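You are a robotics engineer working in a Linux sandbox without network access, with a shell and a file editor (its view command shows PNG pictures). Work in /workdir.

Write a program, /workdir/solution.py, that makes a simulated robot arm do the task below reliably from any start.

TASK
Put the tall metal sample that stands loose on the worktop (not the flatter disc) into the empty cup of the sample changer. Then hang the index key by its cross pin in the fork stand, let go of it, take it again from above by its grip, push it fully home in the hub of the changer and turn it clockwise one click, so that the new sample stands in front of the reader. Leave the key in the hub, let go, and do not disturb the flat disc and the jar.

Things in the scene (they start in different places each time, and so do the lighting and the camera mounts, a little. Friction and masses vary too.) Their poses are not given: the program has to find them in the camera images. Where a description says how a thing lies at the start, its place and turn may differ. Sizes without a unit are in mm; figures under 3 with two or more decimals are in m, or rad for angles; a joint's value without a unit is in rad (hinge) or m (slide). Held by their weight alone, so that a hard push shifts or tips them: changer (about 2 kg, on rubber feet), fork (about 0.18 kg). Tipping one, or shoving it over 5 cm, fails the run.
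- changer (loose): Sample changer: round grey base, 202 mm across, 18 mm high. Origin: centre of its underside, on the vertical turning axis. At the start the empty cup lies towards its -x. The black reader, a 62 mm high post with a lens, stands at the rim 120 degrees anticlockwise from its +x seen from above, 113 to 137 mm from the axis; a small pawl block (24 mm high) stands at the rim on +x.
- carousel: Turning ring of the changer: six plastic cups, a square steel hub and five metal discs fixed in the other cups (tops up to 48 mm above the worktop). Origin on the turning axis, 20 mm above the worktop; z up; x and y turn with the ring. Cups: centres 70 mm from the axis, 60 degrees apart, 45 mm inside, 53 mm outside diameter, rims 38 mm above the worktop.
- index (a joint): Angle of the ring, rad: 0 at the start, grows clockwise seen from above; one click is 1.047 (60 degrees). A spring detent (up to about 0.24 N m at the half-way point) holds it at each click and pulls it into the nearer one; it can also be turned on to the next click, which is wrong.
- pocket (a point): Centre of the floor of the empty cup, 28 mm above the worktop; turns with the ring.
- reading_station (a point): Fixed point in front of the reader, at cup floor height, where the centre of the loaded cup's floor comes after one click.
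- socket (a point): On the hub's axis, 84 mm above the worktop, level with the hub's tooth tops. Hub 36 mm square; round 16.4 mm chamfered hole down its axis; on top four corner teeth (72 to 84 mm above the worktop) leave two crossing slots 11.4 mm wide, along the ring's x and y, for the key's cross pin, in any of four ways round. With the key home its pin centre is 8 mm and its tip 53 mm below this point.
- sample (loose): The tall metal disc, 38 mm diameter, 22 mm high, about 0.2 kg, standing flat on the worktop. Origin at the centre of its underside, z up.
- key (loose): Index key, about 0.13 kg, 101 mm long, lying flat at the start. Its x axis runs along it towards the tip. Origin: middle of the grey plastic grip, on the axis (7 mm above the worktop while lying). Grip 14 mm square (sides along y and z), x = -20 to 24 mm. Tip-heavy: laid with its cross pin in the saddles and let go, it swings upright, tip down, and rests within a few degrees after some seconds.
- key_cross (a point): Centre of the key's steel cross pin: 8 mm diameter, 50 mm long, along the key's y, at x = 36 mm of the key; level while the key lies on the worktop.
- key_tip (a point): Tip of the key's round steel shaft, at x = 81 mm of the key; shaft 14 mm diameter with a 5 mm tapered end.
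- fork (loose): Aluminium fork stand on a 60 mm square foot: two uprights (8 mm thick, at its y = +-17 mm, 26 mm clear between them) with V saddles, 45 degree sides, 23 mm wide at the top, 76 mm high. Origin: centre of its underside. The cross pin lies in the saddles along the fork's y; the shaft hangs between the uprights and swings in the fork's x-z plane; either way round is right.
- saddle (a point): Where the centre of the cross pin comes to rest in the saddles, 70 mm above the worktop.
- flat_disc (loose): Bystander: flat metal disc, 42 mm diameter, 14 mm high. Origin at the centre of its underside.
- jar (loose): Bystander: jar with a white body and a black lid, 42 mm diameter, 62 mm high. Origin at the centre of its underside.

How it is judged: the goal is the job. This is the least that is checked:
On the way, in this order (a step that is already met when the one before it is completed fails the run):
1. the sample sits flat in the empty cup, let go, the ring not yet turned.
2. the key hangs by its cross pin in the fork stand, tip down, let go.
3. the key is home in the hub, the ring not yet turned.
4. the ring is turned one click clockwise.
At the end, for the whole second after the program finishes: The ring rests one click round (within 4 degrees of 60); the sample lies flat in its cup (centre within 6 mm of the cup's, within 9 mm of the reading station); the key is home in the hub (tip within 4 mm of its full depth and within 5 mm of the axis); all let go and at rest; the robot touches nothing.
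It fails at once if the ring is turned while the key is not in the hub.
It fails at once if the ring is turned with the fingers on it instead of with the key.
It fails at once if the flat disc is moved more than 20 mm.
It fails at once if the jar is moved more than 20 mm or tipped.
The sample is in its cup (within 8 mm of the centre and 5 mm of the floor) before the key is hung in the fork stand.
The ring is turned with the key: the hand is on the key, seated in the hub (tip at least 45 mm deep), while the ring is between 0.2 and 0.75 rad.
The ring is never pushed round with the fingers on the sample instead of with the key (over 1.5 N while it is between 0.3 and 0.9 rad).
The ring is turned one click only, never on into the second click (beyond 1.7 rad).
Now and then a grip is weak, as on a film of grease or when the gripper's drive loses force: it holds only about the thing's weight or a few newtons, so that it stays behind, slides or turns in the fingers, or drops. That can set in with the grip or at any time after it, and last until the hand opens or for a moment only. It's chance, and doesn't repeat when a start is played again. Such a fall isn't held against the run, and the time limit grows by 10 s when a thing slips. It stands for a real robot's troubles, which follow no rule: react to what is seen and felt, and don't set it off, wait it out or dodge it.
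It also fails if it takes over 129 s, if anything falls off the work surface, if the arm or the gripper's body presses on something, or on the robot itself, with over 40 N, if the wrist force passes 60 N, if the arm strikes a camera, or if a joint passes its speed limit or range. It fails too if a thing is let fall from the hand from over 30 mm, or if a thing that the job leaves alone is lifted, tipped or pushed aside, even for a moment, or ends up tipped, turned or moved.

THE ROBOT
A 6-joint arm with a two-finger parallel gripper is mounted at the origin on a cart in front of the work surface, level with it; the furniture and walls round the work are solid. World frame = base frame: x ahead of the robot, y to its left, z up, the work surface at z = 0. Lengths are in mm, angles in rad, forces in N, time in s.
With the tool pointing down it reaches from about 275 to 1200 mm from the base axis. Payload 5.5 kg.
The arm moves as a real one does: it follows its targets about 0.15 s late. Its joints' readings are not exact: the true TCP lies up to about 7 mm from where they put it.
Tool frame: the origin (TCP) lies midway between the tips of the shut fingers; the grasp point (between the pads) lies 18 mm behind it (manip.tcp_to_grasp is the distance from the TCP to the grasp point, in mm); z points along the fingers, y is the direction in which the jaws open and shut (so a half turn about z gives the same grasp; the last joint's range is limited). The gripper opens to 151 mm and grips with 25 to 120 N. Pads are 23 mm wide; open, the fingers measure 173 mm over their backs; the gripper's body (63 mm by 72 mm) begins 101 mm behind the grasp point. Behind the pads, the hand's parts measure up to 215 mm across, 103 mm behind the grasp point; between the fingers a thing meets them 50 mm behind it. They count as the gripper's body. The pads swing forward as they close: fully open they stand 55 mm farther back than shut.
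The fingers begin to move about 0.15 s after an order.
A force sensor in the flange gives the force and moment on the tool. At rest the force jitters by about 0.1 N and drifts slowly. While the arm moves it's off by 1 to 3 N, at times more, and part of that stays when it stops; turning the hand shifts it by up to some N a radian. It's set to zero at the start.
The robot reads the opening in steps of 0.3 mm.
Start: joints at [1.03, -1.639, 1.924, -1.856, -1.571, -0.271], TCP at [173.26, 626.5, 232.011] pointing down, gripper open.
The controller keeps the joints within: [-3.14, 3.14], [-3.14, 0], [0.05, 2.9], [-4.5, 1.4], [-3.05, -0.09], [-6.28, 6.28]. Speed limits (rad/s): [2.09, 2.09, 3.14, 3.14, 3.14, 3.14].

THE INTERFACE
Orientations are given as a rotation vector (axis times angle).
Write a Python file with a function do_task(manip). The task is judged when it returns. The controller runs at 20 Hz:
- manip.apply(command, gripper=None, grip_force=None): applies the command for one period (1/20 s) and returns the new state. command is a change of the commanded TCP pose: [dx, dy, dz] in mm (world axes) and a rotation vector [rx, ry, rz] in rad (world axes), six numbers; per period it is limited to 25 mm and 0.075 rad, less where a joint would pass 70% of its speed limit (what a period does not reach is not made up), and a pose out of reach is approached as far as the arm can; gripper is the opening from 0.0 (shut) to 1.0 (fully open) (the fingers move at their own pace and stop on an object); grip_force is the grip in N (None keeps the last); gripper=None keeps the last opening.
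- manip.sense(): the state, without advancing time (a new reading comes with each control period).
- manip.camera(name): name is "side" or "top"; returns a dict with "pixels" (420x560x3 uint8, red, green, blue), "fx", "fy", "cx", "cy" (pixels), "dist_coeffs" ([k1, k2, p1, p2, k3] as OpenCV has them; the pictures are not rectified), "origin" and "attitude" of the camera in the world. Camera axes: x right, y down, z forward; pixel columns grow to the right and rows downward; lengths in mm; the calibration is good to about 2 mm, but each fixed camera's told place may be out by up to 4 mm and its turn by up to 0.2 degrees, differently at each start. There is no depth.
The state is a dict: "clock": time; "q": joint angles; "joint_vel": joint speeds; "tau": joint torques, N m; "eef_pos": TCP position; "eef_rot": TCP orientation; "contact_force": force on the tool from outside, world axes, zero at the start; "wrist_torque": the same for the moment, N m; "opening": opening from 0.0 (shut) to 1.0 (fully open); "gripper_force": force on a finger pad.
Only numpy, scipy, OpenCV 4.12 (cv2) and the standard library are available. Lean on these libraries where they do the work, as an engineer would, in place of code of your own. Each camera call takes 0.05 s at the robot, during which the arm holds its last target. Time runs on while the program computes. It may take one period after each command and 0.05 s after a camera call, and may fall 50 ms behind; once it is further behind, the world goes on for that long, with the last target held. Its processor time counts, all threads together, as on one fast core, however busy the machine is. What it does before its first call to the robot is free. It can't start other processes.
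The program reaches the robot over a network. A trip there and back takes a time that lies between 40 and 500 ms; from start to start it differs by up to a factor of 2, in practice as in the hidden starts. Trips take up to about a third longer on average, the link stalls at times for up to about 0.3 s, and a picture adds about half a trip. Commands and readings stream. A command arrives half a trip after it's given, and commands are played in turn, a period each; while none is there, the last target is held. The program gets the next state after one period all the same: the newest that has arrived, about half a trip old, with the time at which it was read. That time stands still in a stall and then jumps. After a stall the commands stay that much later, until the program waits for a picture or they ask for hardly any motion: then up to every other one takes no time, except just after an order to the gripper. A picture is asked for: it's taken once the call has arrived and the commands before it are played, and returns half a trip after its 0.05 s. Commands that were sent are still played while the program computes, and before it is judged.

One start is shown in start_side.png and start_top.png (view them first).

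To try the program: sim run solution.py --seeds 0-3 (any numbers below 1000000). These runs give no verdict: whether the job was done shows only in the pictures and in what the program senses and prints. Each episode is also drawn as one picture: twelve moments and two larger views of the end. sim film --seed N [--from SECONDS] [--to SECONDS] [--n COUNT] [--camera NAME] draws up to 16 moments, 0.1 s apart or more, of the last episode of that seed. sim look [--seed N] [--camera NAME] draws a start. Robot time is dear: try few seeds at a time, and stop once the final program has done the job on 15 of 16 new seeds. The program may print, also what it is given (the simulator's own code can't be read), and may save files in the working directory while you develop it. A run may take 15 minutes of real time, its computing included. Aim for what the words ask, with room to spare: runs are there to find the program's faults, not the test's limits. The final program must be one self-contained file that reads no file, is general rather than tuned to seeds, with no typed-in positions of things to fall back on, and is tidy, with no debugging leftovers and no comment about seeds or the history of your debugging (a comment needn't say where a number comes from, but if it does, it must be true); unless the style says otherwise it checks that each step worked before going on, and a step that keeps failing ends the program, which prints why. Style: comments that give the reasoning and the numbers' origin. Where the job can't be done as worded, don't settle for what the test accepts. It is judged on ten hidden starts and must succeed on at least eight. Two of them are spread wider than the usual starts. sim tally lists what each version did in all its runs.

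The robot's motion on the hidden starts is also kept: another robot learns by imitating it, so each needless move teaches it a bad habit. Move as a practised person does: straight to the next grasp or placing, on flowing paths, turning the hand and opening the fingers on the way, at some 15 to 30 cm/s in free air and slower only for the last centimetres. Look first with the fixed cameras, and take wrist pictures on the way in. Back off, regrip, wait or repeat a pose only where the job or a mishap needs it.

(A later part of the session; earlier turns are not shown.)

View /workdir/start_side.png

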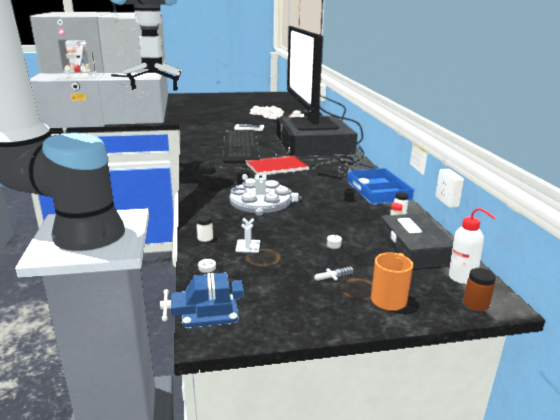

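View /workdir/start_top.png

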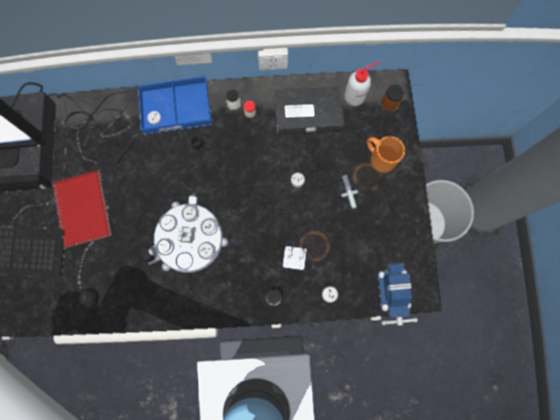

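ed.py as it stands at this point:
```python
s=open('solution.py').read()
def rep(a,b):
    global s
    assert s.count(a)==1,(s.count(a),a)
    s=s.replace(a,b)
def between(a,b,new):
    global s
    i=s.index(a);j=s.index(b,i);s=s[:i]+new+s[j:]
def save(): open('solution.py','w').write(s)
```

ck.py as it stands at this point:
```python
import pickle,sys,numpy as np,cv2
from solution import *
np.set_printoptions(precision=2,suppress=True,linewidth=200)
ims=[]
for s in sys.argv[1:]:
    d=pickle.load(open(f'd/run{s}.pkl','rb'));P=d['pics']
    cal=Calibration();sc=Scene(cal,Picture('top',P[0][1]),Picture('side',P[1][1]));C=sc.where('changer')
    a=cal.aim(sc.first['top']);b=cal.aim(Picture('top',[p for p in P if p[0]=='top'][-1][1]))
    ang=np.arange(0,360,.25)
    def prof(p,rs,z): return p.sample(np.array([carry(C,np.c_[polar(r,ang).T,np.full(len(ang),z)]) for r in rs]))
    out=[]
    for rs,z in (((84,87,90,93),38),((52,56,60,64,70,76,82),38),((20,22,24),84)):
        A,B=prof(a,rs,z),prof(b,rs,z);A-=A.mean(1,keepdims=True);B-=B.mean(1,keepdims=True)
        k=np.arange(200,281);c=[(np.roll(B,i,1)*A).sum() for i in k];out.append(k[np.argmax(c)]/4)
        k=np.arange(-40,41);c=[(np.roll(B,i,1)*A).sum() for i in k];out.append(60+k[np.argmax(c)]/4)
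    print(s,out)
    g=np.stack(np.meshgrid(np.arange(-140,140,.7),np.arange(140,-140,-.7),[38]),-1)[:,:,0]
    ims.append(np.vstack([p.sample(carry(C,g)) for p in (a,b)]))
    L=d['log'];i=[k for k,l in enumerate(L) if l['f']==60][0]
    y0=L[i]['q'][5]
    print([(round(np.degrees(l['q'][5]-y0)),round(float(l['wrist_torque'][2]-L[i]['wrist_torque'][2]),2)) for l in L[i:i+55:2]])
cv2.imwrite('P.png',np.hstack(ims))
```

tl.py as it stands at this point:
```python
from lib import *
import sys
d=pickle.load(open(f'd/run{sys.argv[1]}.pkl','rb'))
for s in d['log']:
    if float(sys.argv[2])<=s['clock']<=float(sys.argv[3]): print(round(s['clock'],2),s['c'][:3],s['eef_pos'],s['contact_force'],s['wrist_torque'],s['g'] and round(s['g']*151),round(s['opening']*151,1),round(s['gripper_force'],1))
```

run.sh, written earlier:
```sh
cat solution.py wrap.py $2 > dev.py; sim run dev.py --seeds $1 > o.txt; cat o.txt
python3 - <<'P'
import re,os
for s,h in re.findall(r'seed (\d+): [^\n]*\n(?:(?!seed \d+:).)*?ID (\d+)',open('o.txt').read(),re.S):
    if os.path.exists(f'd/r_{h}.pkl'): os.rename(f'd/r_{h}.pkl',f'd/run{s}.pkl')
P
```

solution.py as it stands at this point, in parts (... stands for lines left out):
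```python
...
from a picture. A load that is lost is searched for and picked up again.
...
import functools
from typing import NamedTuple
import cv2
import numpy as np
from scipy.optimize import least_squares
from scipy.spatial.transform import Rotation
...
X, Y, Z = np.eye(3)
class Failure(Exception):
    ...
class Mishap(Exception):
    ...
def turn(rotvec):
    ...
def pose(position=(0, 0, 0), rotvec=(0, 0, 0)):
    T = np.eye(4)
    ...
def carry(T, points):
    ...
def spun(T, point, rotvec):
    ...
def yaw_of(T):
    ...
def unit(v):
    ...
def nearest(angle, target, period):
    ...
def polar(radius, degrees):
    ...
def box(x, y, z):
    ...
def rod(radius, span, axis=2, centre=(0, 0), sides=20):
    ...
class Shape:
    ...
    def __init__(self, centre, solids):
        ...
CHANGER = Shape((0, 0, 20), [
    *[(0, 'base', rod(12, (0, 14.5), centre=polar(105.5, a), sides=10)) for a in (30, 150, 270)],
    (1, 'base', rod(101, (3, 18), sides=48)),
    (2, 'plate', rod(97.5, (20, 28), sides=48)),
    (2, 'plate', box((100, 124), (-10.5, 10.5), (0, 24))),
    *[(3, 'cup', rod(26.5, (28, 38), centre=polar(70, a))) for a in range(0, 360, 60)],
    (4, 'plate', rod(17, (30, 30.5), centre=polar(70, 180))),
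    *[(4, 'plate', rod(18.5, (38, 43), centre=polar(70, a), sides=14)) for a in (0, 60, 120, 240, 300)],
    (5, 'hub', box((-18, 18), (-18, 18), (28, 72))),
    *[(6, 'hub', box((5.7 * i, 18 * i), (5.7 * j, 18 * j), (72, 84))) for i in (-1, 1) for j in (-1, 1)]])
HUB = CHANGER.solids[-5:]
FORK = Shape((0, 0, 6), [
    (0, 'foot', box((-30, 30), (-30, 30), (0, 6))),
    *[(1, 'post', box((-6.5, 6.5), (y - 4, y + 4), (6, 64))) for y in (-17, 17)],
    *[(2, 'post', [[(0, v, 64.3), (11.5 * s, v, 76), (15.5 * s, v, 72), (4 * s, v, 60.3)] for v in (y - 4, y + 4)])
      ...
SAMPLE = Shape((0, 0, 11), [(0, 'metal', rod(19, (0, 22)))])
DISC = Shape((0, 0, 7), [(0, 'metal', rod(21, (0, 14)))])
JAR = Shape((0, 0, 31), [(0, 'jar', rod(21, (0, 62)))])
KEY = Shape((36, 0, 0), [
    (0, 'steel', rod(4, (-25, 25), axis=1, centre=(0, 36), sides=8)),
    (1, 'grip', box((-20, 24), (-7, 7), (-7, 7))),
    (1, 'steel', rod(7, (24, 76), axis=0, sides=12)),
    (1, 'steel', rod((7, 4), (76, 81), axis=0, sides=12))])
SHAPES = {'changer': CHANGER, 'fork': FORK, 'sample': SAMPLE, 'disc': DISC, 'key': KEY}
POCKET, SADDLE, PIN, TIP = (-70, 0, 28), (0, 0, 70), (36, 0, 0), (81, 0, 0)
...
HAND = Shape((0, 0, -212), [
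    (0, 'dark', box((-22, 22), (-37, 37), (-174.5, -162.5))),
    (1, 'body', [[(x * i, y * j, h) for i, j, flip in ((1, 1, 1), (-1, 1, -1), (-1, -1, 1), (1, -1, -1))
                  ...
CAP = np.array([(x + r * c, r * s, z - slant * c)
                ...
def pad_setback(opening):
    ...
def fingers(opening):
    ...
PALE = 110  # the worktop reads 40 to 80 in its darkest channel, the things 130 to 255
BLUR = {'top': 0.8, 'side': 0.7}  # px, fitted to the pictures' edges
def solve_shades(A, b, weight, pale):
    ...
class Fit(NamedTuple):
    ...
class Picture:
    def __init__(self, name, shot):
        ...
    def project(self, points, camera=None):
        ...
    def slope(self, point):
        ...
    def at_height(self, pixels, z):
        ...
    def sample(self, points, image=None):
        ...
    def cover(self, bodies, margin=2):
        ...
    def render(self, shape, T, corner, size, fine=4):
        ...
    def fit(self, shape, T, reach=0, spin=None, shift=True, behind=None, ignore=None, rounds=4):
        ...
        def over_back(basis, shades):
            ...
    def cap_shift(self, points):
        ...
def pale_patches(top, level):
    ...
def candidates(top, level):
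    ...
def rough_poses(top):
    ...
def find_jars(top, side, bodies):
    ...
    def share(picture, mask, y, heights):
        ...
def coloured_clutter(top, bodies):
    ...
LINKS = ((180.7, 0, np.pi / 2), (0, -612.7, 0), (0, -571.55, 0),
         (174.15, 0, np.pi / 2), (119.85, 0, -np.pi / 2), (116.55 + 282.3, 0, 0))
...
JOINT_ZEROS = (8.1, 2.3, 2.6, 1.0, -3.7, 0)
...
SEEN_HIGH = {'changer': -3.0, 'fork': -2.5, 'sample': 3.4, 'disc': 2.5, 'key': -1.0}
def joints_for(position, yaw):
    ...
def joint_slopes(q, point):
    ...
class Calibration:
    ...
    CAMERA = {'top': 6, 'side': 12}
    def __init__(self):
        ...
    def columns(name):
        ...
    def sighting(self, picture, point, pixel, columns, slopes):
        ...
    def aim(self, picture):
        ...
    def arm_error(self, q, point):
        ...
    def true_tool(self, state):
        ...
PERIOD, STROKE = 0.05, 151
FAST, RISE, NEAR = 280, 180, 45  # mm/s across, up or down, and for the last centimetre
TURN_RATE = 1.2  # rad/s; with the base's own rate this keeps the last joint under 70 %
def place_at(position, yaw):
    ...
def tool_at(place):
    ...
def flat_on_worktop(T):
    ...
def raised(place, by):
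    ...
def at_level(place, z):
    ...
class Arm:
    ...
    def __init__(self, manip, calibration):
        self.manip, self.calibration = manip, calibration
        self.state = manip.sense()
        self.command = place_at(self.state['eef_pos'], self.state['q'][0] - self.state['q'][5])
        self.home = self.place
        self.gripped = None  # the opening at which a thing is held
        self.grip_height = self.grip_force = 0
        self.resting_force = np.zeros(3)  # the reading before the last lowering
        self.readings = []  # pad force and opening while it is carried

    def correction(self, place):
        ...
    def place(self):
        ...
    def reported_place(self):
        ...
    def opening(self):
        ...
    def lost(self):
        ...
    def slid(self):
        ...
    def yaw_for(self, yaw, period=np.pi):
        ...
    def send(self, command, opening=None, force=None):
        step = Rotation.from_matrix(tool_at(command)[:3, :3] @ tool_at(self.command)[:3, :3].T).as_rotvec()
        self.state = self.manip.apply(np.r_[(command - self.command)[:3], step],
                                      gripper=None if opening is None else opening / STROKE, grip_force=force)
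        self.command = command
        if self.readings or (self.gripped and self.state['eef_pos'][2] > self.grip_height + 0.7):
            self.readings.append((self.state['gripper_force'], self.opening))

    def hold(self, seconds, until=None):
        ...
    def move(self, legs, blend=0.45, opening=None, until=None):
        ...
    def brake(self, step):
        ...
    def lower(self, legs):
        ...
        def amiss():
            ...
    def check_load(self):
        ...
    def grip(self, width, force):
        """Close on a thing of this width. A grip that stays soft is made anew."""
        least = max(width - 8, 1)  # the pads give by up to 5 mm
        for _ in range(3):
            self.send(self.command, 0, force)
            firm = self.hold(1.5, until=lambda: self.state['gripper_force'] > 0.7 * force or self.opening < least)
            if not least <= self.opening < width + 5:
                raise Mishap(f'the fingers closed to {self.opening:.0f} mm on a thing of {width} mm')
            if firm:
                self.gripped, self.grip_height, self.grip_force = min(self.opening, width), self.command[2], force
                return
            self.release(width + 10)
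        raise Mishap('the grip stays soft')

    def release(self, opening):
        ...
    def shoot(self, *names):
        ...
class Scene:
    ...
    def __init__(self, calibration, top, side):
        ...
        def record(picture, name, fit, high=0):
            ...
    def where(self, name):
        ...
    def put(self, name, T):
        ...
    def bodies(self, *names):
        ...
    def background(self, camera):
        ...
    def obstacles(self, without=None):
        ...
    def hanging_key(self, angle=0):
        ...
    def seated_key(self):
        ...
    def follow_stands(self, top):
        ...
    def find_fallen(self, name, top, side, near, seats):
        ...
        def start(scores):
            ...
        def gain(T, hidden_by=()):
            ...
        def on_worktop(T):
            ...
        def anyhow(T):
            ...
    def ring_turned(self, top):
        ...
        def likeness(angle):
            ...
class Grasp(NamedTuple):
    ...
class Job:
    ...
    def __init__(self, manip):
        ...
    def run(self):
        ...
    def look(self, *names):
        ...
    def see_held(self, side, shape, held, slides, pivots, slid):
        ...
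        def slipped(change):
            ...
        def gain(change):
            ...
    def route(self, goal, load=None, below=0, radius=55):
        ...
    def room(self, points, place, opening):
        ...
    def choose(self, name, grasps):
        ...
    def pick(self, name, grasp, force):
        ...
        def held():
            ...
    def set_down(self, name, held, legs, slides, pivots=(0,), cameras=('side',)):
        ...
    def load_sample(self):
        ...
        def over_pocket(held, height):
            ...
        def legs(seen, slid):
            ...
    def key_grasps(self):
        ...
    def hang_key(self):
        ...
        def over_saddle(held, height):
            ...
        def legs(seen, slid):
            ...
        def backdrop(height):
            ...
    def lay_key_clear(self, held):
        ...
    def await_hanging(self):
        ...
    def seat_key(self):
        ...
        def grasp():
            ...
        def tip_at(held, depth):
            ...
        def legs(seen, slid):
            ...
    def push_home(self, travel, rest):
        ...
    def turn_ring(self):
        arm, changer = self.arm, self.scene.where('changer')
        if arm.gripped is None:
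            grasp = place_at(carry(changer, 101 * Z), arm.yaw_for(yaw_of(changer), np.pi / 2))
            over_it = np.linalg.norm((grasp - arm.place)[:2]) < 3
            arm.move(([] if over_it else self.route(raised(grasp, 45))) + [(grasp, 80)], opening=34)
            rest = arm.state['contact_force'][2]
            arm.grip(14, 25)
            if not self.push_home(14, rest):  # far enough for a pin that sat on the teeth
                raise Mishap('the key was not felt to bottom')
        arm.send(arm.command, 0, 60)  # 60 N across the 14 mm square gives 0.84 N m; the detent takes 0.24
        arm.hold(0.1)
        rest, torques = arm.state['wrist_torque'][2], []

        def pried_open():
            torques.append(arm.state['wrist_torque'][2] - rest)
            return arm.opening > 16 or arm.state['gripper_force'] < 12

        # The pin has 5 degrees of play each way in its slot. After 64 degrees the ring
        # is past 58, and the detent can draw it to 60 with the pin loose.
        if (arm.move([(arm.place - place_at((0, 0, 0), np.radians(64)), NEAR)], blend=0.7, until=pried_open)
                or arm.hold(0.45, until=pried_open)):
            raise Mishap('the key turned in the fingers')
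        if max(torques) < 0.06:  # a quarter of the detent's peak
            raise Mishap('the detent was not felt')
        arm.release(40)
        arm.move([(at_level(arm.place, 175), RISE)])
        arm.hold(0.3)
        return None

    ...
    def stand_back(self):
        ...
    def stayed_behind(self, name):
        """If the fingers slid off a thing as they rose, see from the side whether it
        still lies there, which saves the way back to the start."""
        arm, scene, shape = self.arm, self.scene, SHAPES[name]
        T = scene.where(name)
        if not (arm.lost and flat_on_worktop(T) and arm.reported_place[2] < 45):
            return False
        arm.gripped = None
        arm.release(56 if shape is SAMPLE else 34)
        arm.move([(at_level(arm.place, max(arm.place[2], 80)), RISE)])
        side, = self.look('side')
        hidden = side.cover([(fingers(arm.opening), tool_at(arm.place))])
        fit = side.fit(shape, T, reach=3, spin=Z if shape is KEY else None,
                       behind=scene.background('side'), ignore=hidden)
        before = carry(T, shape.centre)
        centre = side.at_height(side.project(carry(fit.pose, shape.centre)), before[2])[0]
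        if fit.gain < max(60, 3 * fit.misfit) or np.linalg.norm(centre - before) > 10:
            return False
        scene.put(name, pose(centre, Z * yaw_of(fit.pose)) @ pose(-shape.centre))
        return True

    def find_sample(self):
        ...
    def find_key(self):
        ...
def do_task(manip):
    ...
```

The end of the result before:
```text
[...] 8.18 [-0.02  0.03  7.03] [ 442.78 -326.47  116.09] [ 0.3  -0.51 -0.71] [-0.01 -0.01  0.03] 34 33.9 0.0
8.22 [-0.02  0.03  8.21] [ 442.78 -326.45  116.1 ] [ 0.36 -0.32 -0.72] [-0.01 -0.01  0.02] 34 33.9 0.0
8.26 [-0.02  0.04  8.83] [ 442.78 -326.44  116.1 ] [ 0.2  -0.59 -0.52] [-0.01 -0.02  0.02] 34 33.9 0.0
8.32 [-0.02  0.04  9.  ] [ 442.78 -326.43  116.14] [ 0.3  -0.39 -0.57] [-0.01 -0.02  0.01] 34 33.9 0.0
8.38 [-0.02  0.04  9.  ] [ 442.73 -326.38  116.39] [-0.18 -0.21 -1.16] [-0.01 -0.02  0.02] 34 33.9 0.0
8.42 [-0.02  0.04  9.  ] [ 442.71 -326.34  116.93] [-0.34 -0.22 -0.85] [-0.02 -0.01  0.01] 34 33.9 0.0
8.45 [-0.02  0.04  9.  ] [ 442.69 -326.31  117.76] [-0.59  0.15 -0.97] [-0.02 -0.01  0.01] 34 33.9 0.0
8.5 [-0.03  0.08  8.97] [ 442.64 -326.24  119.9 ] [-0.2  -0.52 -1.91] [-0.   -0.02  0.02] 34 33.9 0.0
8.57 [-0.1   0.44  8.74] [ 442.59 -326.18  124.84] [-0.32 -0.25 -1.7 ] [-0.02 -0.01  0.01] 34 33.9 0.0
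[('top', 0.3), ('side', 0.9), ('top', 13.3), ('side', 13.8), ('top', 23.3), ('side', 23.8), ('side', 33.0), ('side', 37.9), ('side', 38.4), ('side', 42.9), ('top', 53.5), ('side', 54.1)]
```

```bash
cd /workdir && python3 - <<'P'
import ed
ed.rep("""        self.grip_height = self.grip_force = 0
""","""        self.grip_point, self.grip_force = np.zeros(3), 0
        self.carried = 0  # how far from there the hand was when it last held the thing
""")
ed.rep("""        if self.readings or (self.gripped and self.state['eef_pos'][2] > self.grip_height + 0.7):
""","""        if self.gripped and not self.lost:
            self.carried = np.linalg.norm(self.state['eef_pos'] - self.grip_point)
        if self.readings or (self.gripped and self.state['eef_pos'][2] > self.grip_point[2] + 0.7):
""")
ed.rep("self.gripped, self.grip_height, self.grip_force = min(self.opening, width), self.command[2], force","self.gripped, self.grip_point, self.grip_force = min(self.opening, width), self.command[:3], force")
ed.rep("arm.reported_place[2] < 45):","arm.carried < 30):")
ed.rep("""        # The pin has 5 degrees of play each way in its slot. After 64 degrees the ring
        # is past 58, and the detent can draw it to 60 with the pin loose.
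""","""        # Friction stops the ring some 2 degrees short if it is left to the detent, so
        # the key takes it all the way: 60 degrees and the pin's 5.5 of play in its slot.
""")
ed.rep("np.radians(64)","np.radians(65.5)")
ed.save()
P
grep -n grip_height solution.py; cat hook.py; bash run.sh 26; bash run.sh 9 hook.py
```

```text
def _hook(s,g):
    if len(s.pics)==2:
        k=len(s.log)-122
        if k==0: print('DROP',s.log[-1]['clock']); return s.log[-1]['opening']+5/151
        if k==4 and s.g==0: return 0.
    return g
seed 26: ran (51.63 s, 0.53 s of it while the program computed)
  peaks (forces smoothed over 0.04 s; joint_speed as a share of its limit): {'wrist_N': 11.89, 'joint_speed': 0.38}
  printed:
    ID 279059
    7.3 s, load_sample: the load slipped from the fingers
    11.8 s, load_sample: the load slipped from the fingers
    CHECK t=45.1 turned True off click 1.4 deg key dz -3 gain 25 bystander px 0 moved set()
    Done: the sample is loaded and the ring is one click round.
seed 26 drawn, picture: /workdir/pics/film_63_26.png
1 run
seed 9: ran (53.98 s, 0.99 s of it while the program computed)
  peaks (forces smoothed over 0.04 s; joint_speed as a share of its limit): {'wrist_N': 14.42, 'joint_speed': 0.4}
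  printed:
    ID 271047
    DROP 7.2833
    9.3 s, load_sample: the load slipped from the fingers
    CHECK t=46.4 turned True off click 0.3 deg key dz 0 gain 50 bystander px 0 moved set()
    Done: the sample is loaded and the ring is one click round.
seed 9 drawn, picture: /workdir/pics/film_64_9.png
1 run
```

```bash
cd /workdir && python3 ck.py 26 9; python3 tl.py 9 7.0 10 | awk 'NR%2'; sim film --seed 9 --from 6.8 --to 9.5 --n 12 --camera side
```

```text
26 [np.float64(58.25), np.float64(58.75), np.float64(59.0), np.float64(59.0), np.float64(50.0), np.float64(50.0)]
[(0, 0.0), (0, -0.0), (0, 0.02), (0, 0.01), (0, 0.01), (0, 0.01), (0, 0.0), (0, 0.0), (1, 0.01), (3, 0.01), (8, 0.14), (13, 0.14), (20, 0.2), (26, 0.27), (32, 0.34), (38, 0.21), (46, -0.01), (52, -0.03), (58, -0.01), (61, 0.03), (64, 0.02), (65, -0.0), (65, 0.05), (65, 0.05), (65, 0.06), (65, 0.06), (66, 0.05), (66, 0.06)]
9 [np.float64(59.75), np.float64(59.75), np.float64(60.0), np.float64(60.25), np.float64(50.0), np.float64(70.0)]
[(0, 0.0), (0, 0.0), (0, -0.0), (0, -0.01), (0, 0.0), (0, -0.01), (0, -0.0), (0, 0.0), (1, 0.01), (3, 0.0), (5, 0.03), (11, 0.2), (17, 0.17), (22, 0.21), (30, 0.32), (37, 0.26), (41, 0.08), (51, -0.03), (55, -0.03), (61, -0.02), (63, -0.02), (65, -0.01), (65, -0.01), (65, 0.0), (65, 0.0), (65, -0.0), (66, 0.0), (66, 0.01)]
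7.0 [-10.87   8.73   0.02] [645.58 -19.79  70.46] [-3.59 -1.91 -2.55] [-0.02 -0.04  0.06] 0.0 36.1 25.6
7.09 [-10.92   8.77  -0.02] [645.23 -19.47  86.58] [-1.12 -3.14 -3.09] [-0.1  -0.12  0.04] 0.0 36.1 25.6
7.19 [-10.92   8.77  -0.02] [642.47 -17.24 102.36] [ 0.02 -4.38 -3.28] [-0.22 -0.28  0.06] 0.0 36.1 25.6
7.28 [-10.92   8.77  -0.02] [635.05 -11.24 112.87] [-0.3  -4.85 -2.5 ] [-0.26 -0.32  0.06] 0.0 36.1 25.6
7.39 [-10.59   8.5   -0.29] [619.03   1.7  119.3 ] [-1.68 -3.76 -0.62] [-0.17 -0.22  0.06] 0.0 36.1 25.6
7.5 [-8.2   6.59 -2.22] [597.87  18.77 121.42] [-2.24 -3.73 -3.43] [-0.06 -0.08  0.06] 0.0 36.1 25.6
7.59 [-4.03  3.25 -4.67] [578.44  34.42 121.93] [-3.33 -2.13 -3.65] [-0.02 -0.04  0.05] 0.0 36.1 25.6
7.7 [-0.82  0.67 -4.39] [554.99  53.29 122.08] [-2.41 -2.34 -2.57] [-0.02 -0.02  0.05] 0.0 36.1 25.6
7.79 [ 0.01 -0.   -1.76] [535.05  69.34 122.07] [-0.96 -2.47 -3.48] [-0.01 -0.02  0.05] 0.0 36.1 25.6
7.88 [ 0.   -0.   -0.14] [517.33  83.62 121.73] [-2.17 -0.71 -1.69] [0.05 0.07 0.06] 0.0 40.2 0.0
7.99 [0. 0. 0.] [496.08 100.8  118.76] [-2.94 -0.8   0.51] [0.15 0.19 0.05] 0.0 41.1 0.0
8.1 [0. 0. 0.] [483.2  110.95 111.4 ] [-3.43 -1.93 -0.19] [0.16 0.2  0.06] 0.0 32.0 0.0
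9.38 [0. 0. 0.] [475.01 117.19  94.97] [-2.25 -2.12  0.06] [-0.01 -0.02  0.06] 34 0.0 0.0
9.47 [0. 0. 0.] [475.01 117.2   94.97] [-2.11 -1.99 -0.23] [-0.02 -0.02  0.05] 34 0.0 0.0
9.56 [0. 0. 0.] [475.02 117.19  94.98] [-2.13 -2.13  0.01] [-0.01 -0.02  0.05] 34 -0.0 0.0
9.68 [0. 0. 0.] [475.01 117.19  94.97] [-2.14 -1.92  0.06] [-0.02 -0.    0.05] 34 0.0 0.0
9.78 [0. 0. 0.] [475.01 117.19  94.97] [-2.42 -2.21 -0.25] [-0.02 -0.01  0.05] 34 0.0 0.0
9.87 [0. 0. 0.] [475.01 117.19  94.97] [-2.   -2.22 -0.15] [-0.02 -0.01  0.04] 34 0.0 0.0
9.97 [-0.    0.    0.17] [475.01 117.2   94.97] [-2.24 -2.13 -0.04] [-0.   -0.02  0.04] 34 14.2 0.0
picture: /workdir/pics/part_3_9.png
[ WARN:0@1.617] global loadsave.cpp:1063 imwrite_ Unsupported depth image for selected encoder is fallbacked to CV_8U.
```

View /workdir/pics/film_64_9.png

```bash
cd /workdir && python3 - <<'P'
import pickle
d=pickle.load(open('d/run9.pkl','rb'));print([(p[0],round(p[2]['clock'],1),p[3]) for p in d['pics']])
P
```

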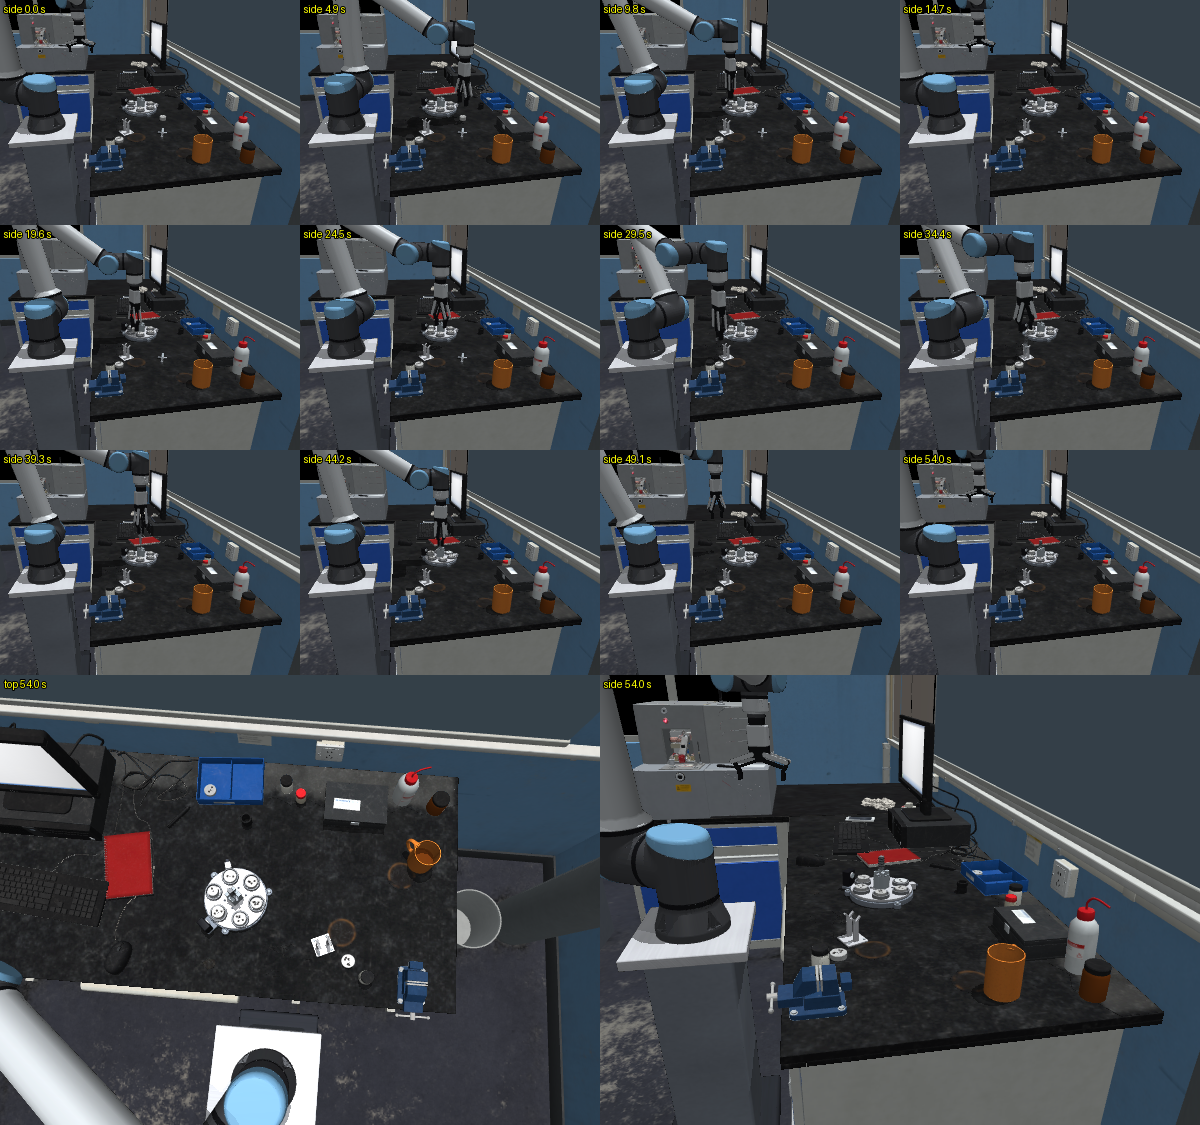

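```text
[('top', 0.4, 0), ('side', 1.0, 0), ('top', 8.7, 139), ('side', 9.3, 139), ('top', 14.1, 222), ('side', 14.7, 222), ('top', 20.8, 326), ('side', 21.5, 326), ('side', 29.8, 481), ('side', 34.4, 560), ('side', 35.0, 560), ('side', 39.8, 644), ('top', 51.6, 870), ('side', 52.2, 870)]
```

```bash
cd /workdir && python3 - <<'P'
import ed
ed.rep("the key takes it all the way: 60 degrees and the pin's 5.5 of play in its slot.","the key takes it all the way: 60 degrees and about 6 for the pin's play in its slot.")
ed.rep("np.radians(65.5)","np.radians(66)")
ed.save()
P
cat > hook.py <<'F'
def _hook(s,g):
    if s.f==60 and not hasattr(s,'t0'): s.t0=len(s.log)
    if hasattr(s,'t0') and len(s.log)-s.t0==TICK: print('DROP',s.log[-1]['clock']); return 22/151
    return g
F
echo TICK=6 >> hook.py; bash run.sh 30 hook.py;  echo TICK=17 >> hook.py; bash run.sh 31 hook.py
```

```text
seed 30: ran (55.02 s, 1.08 s of it while the program computed)
  peaks (forces smoothed over 0.04 s; joint_speed as a share of its limit): {'wrist_N': 17.08, 'joint_speed': 0.42}
  printed:
    ID 265961
    DROP 33.3583
    33.9 s, turn_ring: the key turned in the fingers
    CHECK t=48.2 turned True off click -0.0 deg key dz -3 gain 91 bystander px 0 moved set()
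    Done: the sample is loaded and the ring is one click round.
seed 30 drawn, picture: /workdir/pics/film_65_30.png
1 run
seed 31: ran (40.96 s, 1.28 s of it while the program computed)
  peaks (forces smoothed over 0.04 s; joint_speed as a share of its limit): {'wrist_N': 10.78, 'joint_speed': 0.47}
  printed:
    ID 268473
    DROP 29.55
    30.1 s, turn_ring: the key turned in the fingers
    CHECK t=35.4 turned True off click -4.7 deg key dz -3 gain 5 bystander px 0 moved set()
    Done: the sample is loaded and the ring is one click round.
seed 31 drawn, picture: /workdir/pics/film_66_31.png
1 run
```

```bash
cd /workdir && python3 ck.py 30 31; python3 tl.py 31 28.8 31.2
```

View /workdir/P.png

```text
30 [np.float64(60.25), np.float64(60.25), np.float64(60.25), np.float64(60.0), np.float64(60.0), np.float64(70.0)]
[(0, 0.0), (0, 0.0), (0, -0.02), (0, -0.02), (0, 0.01), (0, -0.01), (0, 0.0), (0, -0.01), (1, 0.0), (2, 0.01), (5, -0.01), (10, -0.02), (15, -0.0), (20, -0.01), (26, -0.04), (28, -0.03), (29, -0.03), (29, -0.03), (29, -0.02), (29, -0.03), (29, -0.03), (29, -0.03), (29, -0.03), (29, -0.03), (30, -0.02), (31, -0.03), (32, -0.02), (35, -0.04)]
31 [np.float64(65.0), np.float64(65.0), np.float64(65.5), np.float64(64.75), np.float64(50.0), np.float64(66.75)]
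[(0, 0.0), (0, -0.01), (0, 0.0), (0, -0.0), (0, 0.0), (0, 0.01), (0, 0.0), (1, 0.01), (3, 0.01), (6, 0.08), (10, 0.2), (17, 0.19), (24, 0.25), (30, 0.03), (37, 0.03), (43, 0.04), (51, 0.03), (56, 0.04), (58, 0.05), (58, 0.04), (58, 0.04), (59, 0.04), (59, 0.04), (59, 0.04), (59, 0.05), (59, 0.05), (59, 0.05), (59, 0.04)]
28.81 [0. 0. 0.] [632.87  88.37 100.89] [-3.19 -0.87  7.83] [-0.5   0.91 -0.02] 0.0 13.0 26.7
28.86 [0. 0. 0.] [632.91  88.36 100.84] [-3.51 -0.68  9.23] [-0.48  1.09 -0.02] 0.0 13.0 26.9
28.91 [ 0.  0. -0.] [632.96  88.36 100.8 ] [-3.92 -0.65 10.64] [-0.47  1.29 -0.01] 0.0 13.0 27.0
28.95 [ 0.  0. -0.] [632.99  88.34 100.79] [-3.81 -0.77 10.46] [-0.43  1.27 -0.01] 0.0 13.0 27.0
29.01 [ 0.  0. -0.] [633.04  88.32 101.01] [-2.74 -1.12  8.54] [-0.36  0.9  -0.02] 0.0 11.7 59.4
29.04 [ 0.  0. -0.] [633.11  88.31 101.25] [-0.06 -1.11  4.34] [-0.41 -0.18 -0.01] 0.0 11.7 59.4
29.08 [ 0.  0. -0.] [633.07  88.31 101.41] [ 0.33 -0.88  0.91] [-0.4  -0.31 -0.02] 0.0 11.7 59.5
29.16 [ 0.  0. -0.] [632.86  88.32 101.49] [-0.45 -0.77 -0.2 ] [-0.4  -0.16 -0.01] 0.0 11.7 59.6
29.18 [ 0.  0. -0.] [632.83  88.31 101.5 ] [-0.16 -1.01 -0.18] [-0.4  -0.16 -0.01] 0.0 11.7 59.6
29.25 [ 0.  0. -0.] [632.76  88.31 101.53] [-0.12 -1.03 -0.84] [-0.41 -0.22 -0.01] 0.0 11.7 59.6
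29.31 [ 0.  0. -0.] [632.74  88.31 101.55] [-0.12 -1.15 -0.86] [-0.43 -0.24 -0.02] 0.0 11.7 59.6
29.35 [ 0.  0. -0.] [632.73  88.31 101.55] [-0.16 -1.13 -0.85] [-0.43 -0.23 -0.01] 0.0 11.7 59.6
29.41 [ 0.  0. -0.] [632.71  88.31 101.55] [-0.04 -1.03 -0.8 ] [-0.46 -0.14 -0.  ] 0.0 11.7 59.6
29.44 [ 0.  0. -0.] [632.7   88.31 101.55] [-0.12 -0.97 -0.4 ] [-0.47 -0.1  -0.  ] 0.0 11.7 59.6
29.51 [ 0.  0. -0.] [632.69  88.32 101.54] [-0.56 -1.24 -0.35] [-0.47 -0.09 -0.  ] 0.0 11.7 59.6
29.55 [ 0.  0. -0.] [632.69  88.31 101.55] [-0.68 -0.88 -0.93] [-0.47 -0.09 -0.  ] 0.0 11.7 59.6
29.61 [ 0.  0. -0.] [632.71  88.3  101.56] [ 1.48 -1.26 -1.08] [-0.45 -0.48  0.02] 0.0 11.7 59.6
29.66 [ 0.  0. -0.] [632.85  88.3  101.62] [ 2.6  -0.78 -2.28] [-0.52 -1.37  0.06] 0.0 11.7 59.7
29.71 [ 0.  0. -0.] [633.03  88.28 101.72] [ 3.4  -1.05 -2.41] [-0.52 -1.59  0.16] 0.0 11.7 59.7
29.74 [ 0.  0. -0.] [633.07  88.27 101.75] [ 2.97 -0.25 -2.7 ] [-0.54 -1.68  0.19] 0.0 11.7 59.7
29.81 [ 0.  0. -0.] [633.11  88.26 101.75] [ 2.99 -1.58 -3.28] [-0.61 -1.79  0.15] 0.0 11.7 59.7
29.86 [ 0.  0. -0.] [633.15  88.25 101.77] [ 5.16 -1.45 -2.56] [-0.69 -1.95  0.18] 0.0 11.7 59.7
29.9 [ 0.  0. -0.] [633.18  88.23 101.79] [ 4.86 -2.32 -3.45] [-0.78 -2.08  0.21] 0.0 11.7 59.8
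29.96 [ 0.  0. -0.] [633.23  88.21 101.8 ] [ 4.01 -1.76 -4.33] [-0.87 -2.26  0.24] 0.0 11.7 59.8
30.01 [ 0.  0. -0.] [633.26  88.19 101.82] [ 5.37 -2.12 -1.1 ] [-0.96 -2.53  0.27] 0.0 12.3 45.2
30.05 [ 0.  0. -0.] [633.14  88.25 101.8 ] [-0.05 -0.44 -1.29] [0.02 0.02 0.01] 0.0 18.0 0.0
30.09 [0. 0. 0.] [632.84  88.37 101.64] [ 0.35 -1.09  0.68] [-0.02  0.02  0.02] 34 21.8 0.0
30.16 [0. 0. 0.] [632.73  88.42 101.57] [ 0.33 -1.38 -0.31] [-0.03 -0.    0.01] 34 22.1 0.0
30.21 [0. 0. 0.] [632.72  88.42 101.57] [ 0.51 -2.07 -0.57] [-0.04  0.01  0.03] 34 22.1 0.0
30.25 [0. 0. 0.] [632.72  88.43 101.57] [ 0.48 -1.13 -0.35] [-0.03 -0.    0.03] 34 22.1 0.0
30.31 [0. 0. 0.] [632.73  88.43 101.57] [-0.07 -0.82 -0.26] [-0.04 -0.01  0.03] 34 22.1 0.0
30.36 [0. 0. 0.] [632.72  88.43 101.56] [ 0.55 -1.96 -0.22] [-0.04 -0.02  0.02] 34 22.1 0.0
30.41 [0. 0. 0.] [632.73  88.43 101.57] [ 1.15 -2.23 -0.1 ] [-0.05 -0.01  0.03] 34 22.1 0.0
30.46 [0. 0. 0.] [632.73  88.43 101.57] [ 0.16 -2.6  -0.13] [-0.04 -0.02  0.03] 34 22.1 0.0
30.5 [0. 0. 0.] [632.73  88.43 101.57] [ 0.   -2.38  0.06] [-0.05 -0.    0.02] 34 22.1 0.0
30.56 [0. 0. 0.] [632.73  88.44 101.57] [ 0.24 -2.02  0.33] [-0.05 -0.01  0.03] 34 29.7 0.0
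30.61 [-0.    0.    0.17] [632.73  88.44 101.57] [ 0.5  -2.19 -0.27] [-0.05 -0.01  0.03] 34 33.9 0.0
30.66 [-0.    0.    0.79] [632.73  88.44 101.57] [ 0.77 -1.29  0.01] [-0.04 -0.01  0.03] 34 34.2 0.0
30.71 [-0.01  0.    1.97] [632.72  88.44 101.57] [ 0.1  -1.83 -0.11] [-0.05 -0.    0.04] 34 34.2 0.0
30.76 [-0.01  0.    3.6 ] [632.73  88.43 101.57] [ 0.12 -1.65 -0.19] [-0.04 -0.01  0.03] 34 34.2 0.0
30.79 [-0.02  0.    5.4 ] [632.72  88.44 101.57] [ 0.46 -1.57  0.12] [-0.04 -0.01  0.02] 34 34.2 0.0
30.82 [-0.03  0.01  7.03] [632.73  88.43 101.57] [ 0.72 -1.42 -0.18] [-0.04 -0.    0.03] 34 34.2 0.0
30.91 [-0.03  0.01  8.21] [632.73  88.44 101.57] [-0.04 -1.57 -0.26] [-0.05 -0.01  0.03] 34 34.2 0.0
30.93 [-0.04  0.01  8.83] [632.72  88.44 101.59] [ 0.31 -1.66 -0.13] [-0.05 -0.01  0.03] 34 34.2 0.0
30.93 [-0.04  0.01  9.  ] [632.72  88.44 101.59] [ 0.31 -1.66 -0.13] [-0.05 -0.01  0.03] 34 34.2 0.0
30.93 [-0.04  0.01  9.  ] [632.72  88.44 101.59] [ 0.31 -1.66 -0.13] [-0.05 -0.01  0.03] 34 34.2 0.0
31.07 [-0.04  0.01  9.  ] [632.57  88.45 103.22] [ 0.05 -1.76 -1.34] [-0.03 -0.02  0.02] 34 34.2 0.0
31.16 [-0.04  0.01  9.  ] [632.44  88.46 107.49] [ 1.37 -2.32 -1.91] [-0.05 -0.01  0.04] 34 34.2 0.0
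[ WARN:0@1.632] global loadsave.cpp:1063 imwrite_ Unsupported depth image for selected encoder is fallbacked to CV_8U.
```

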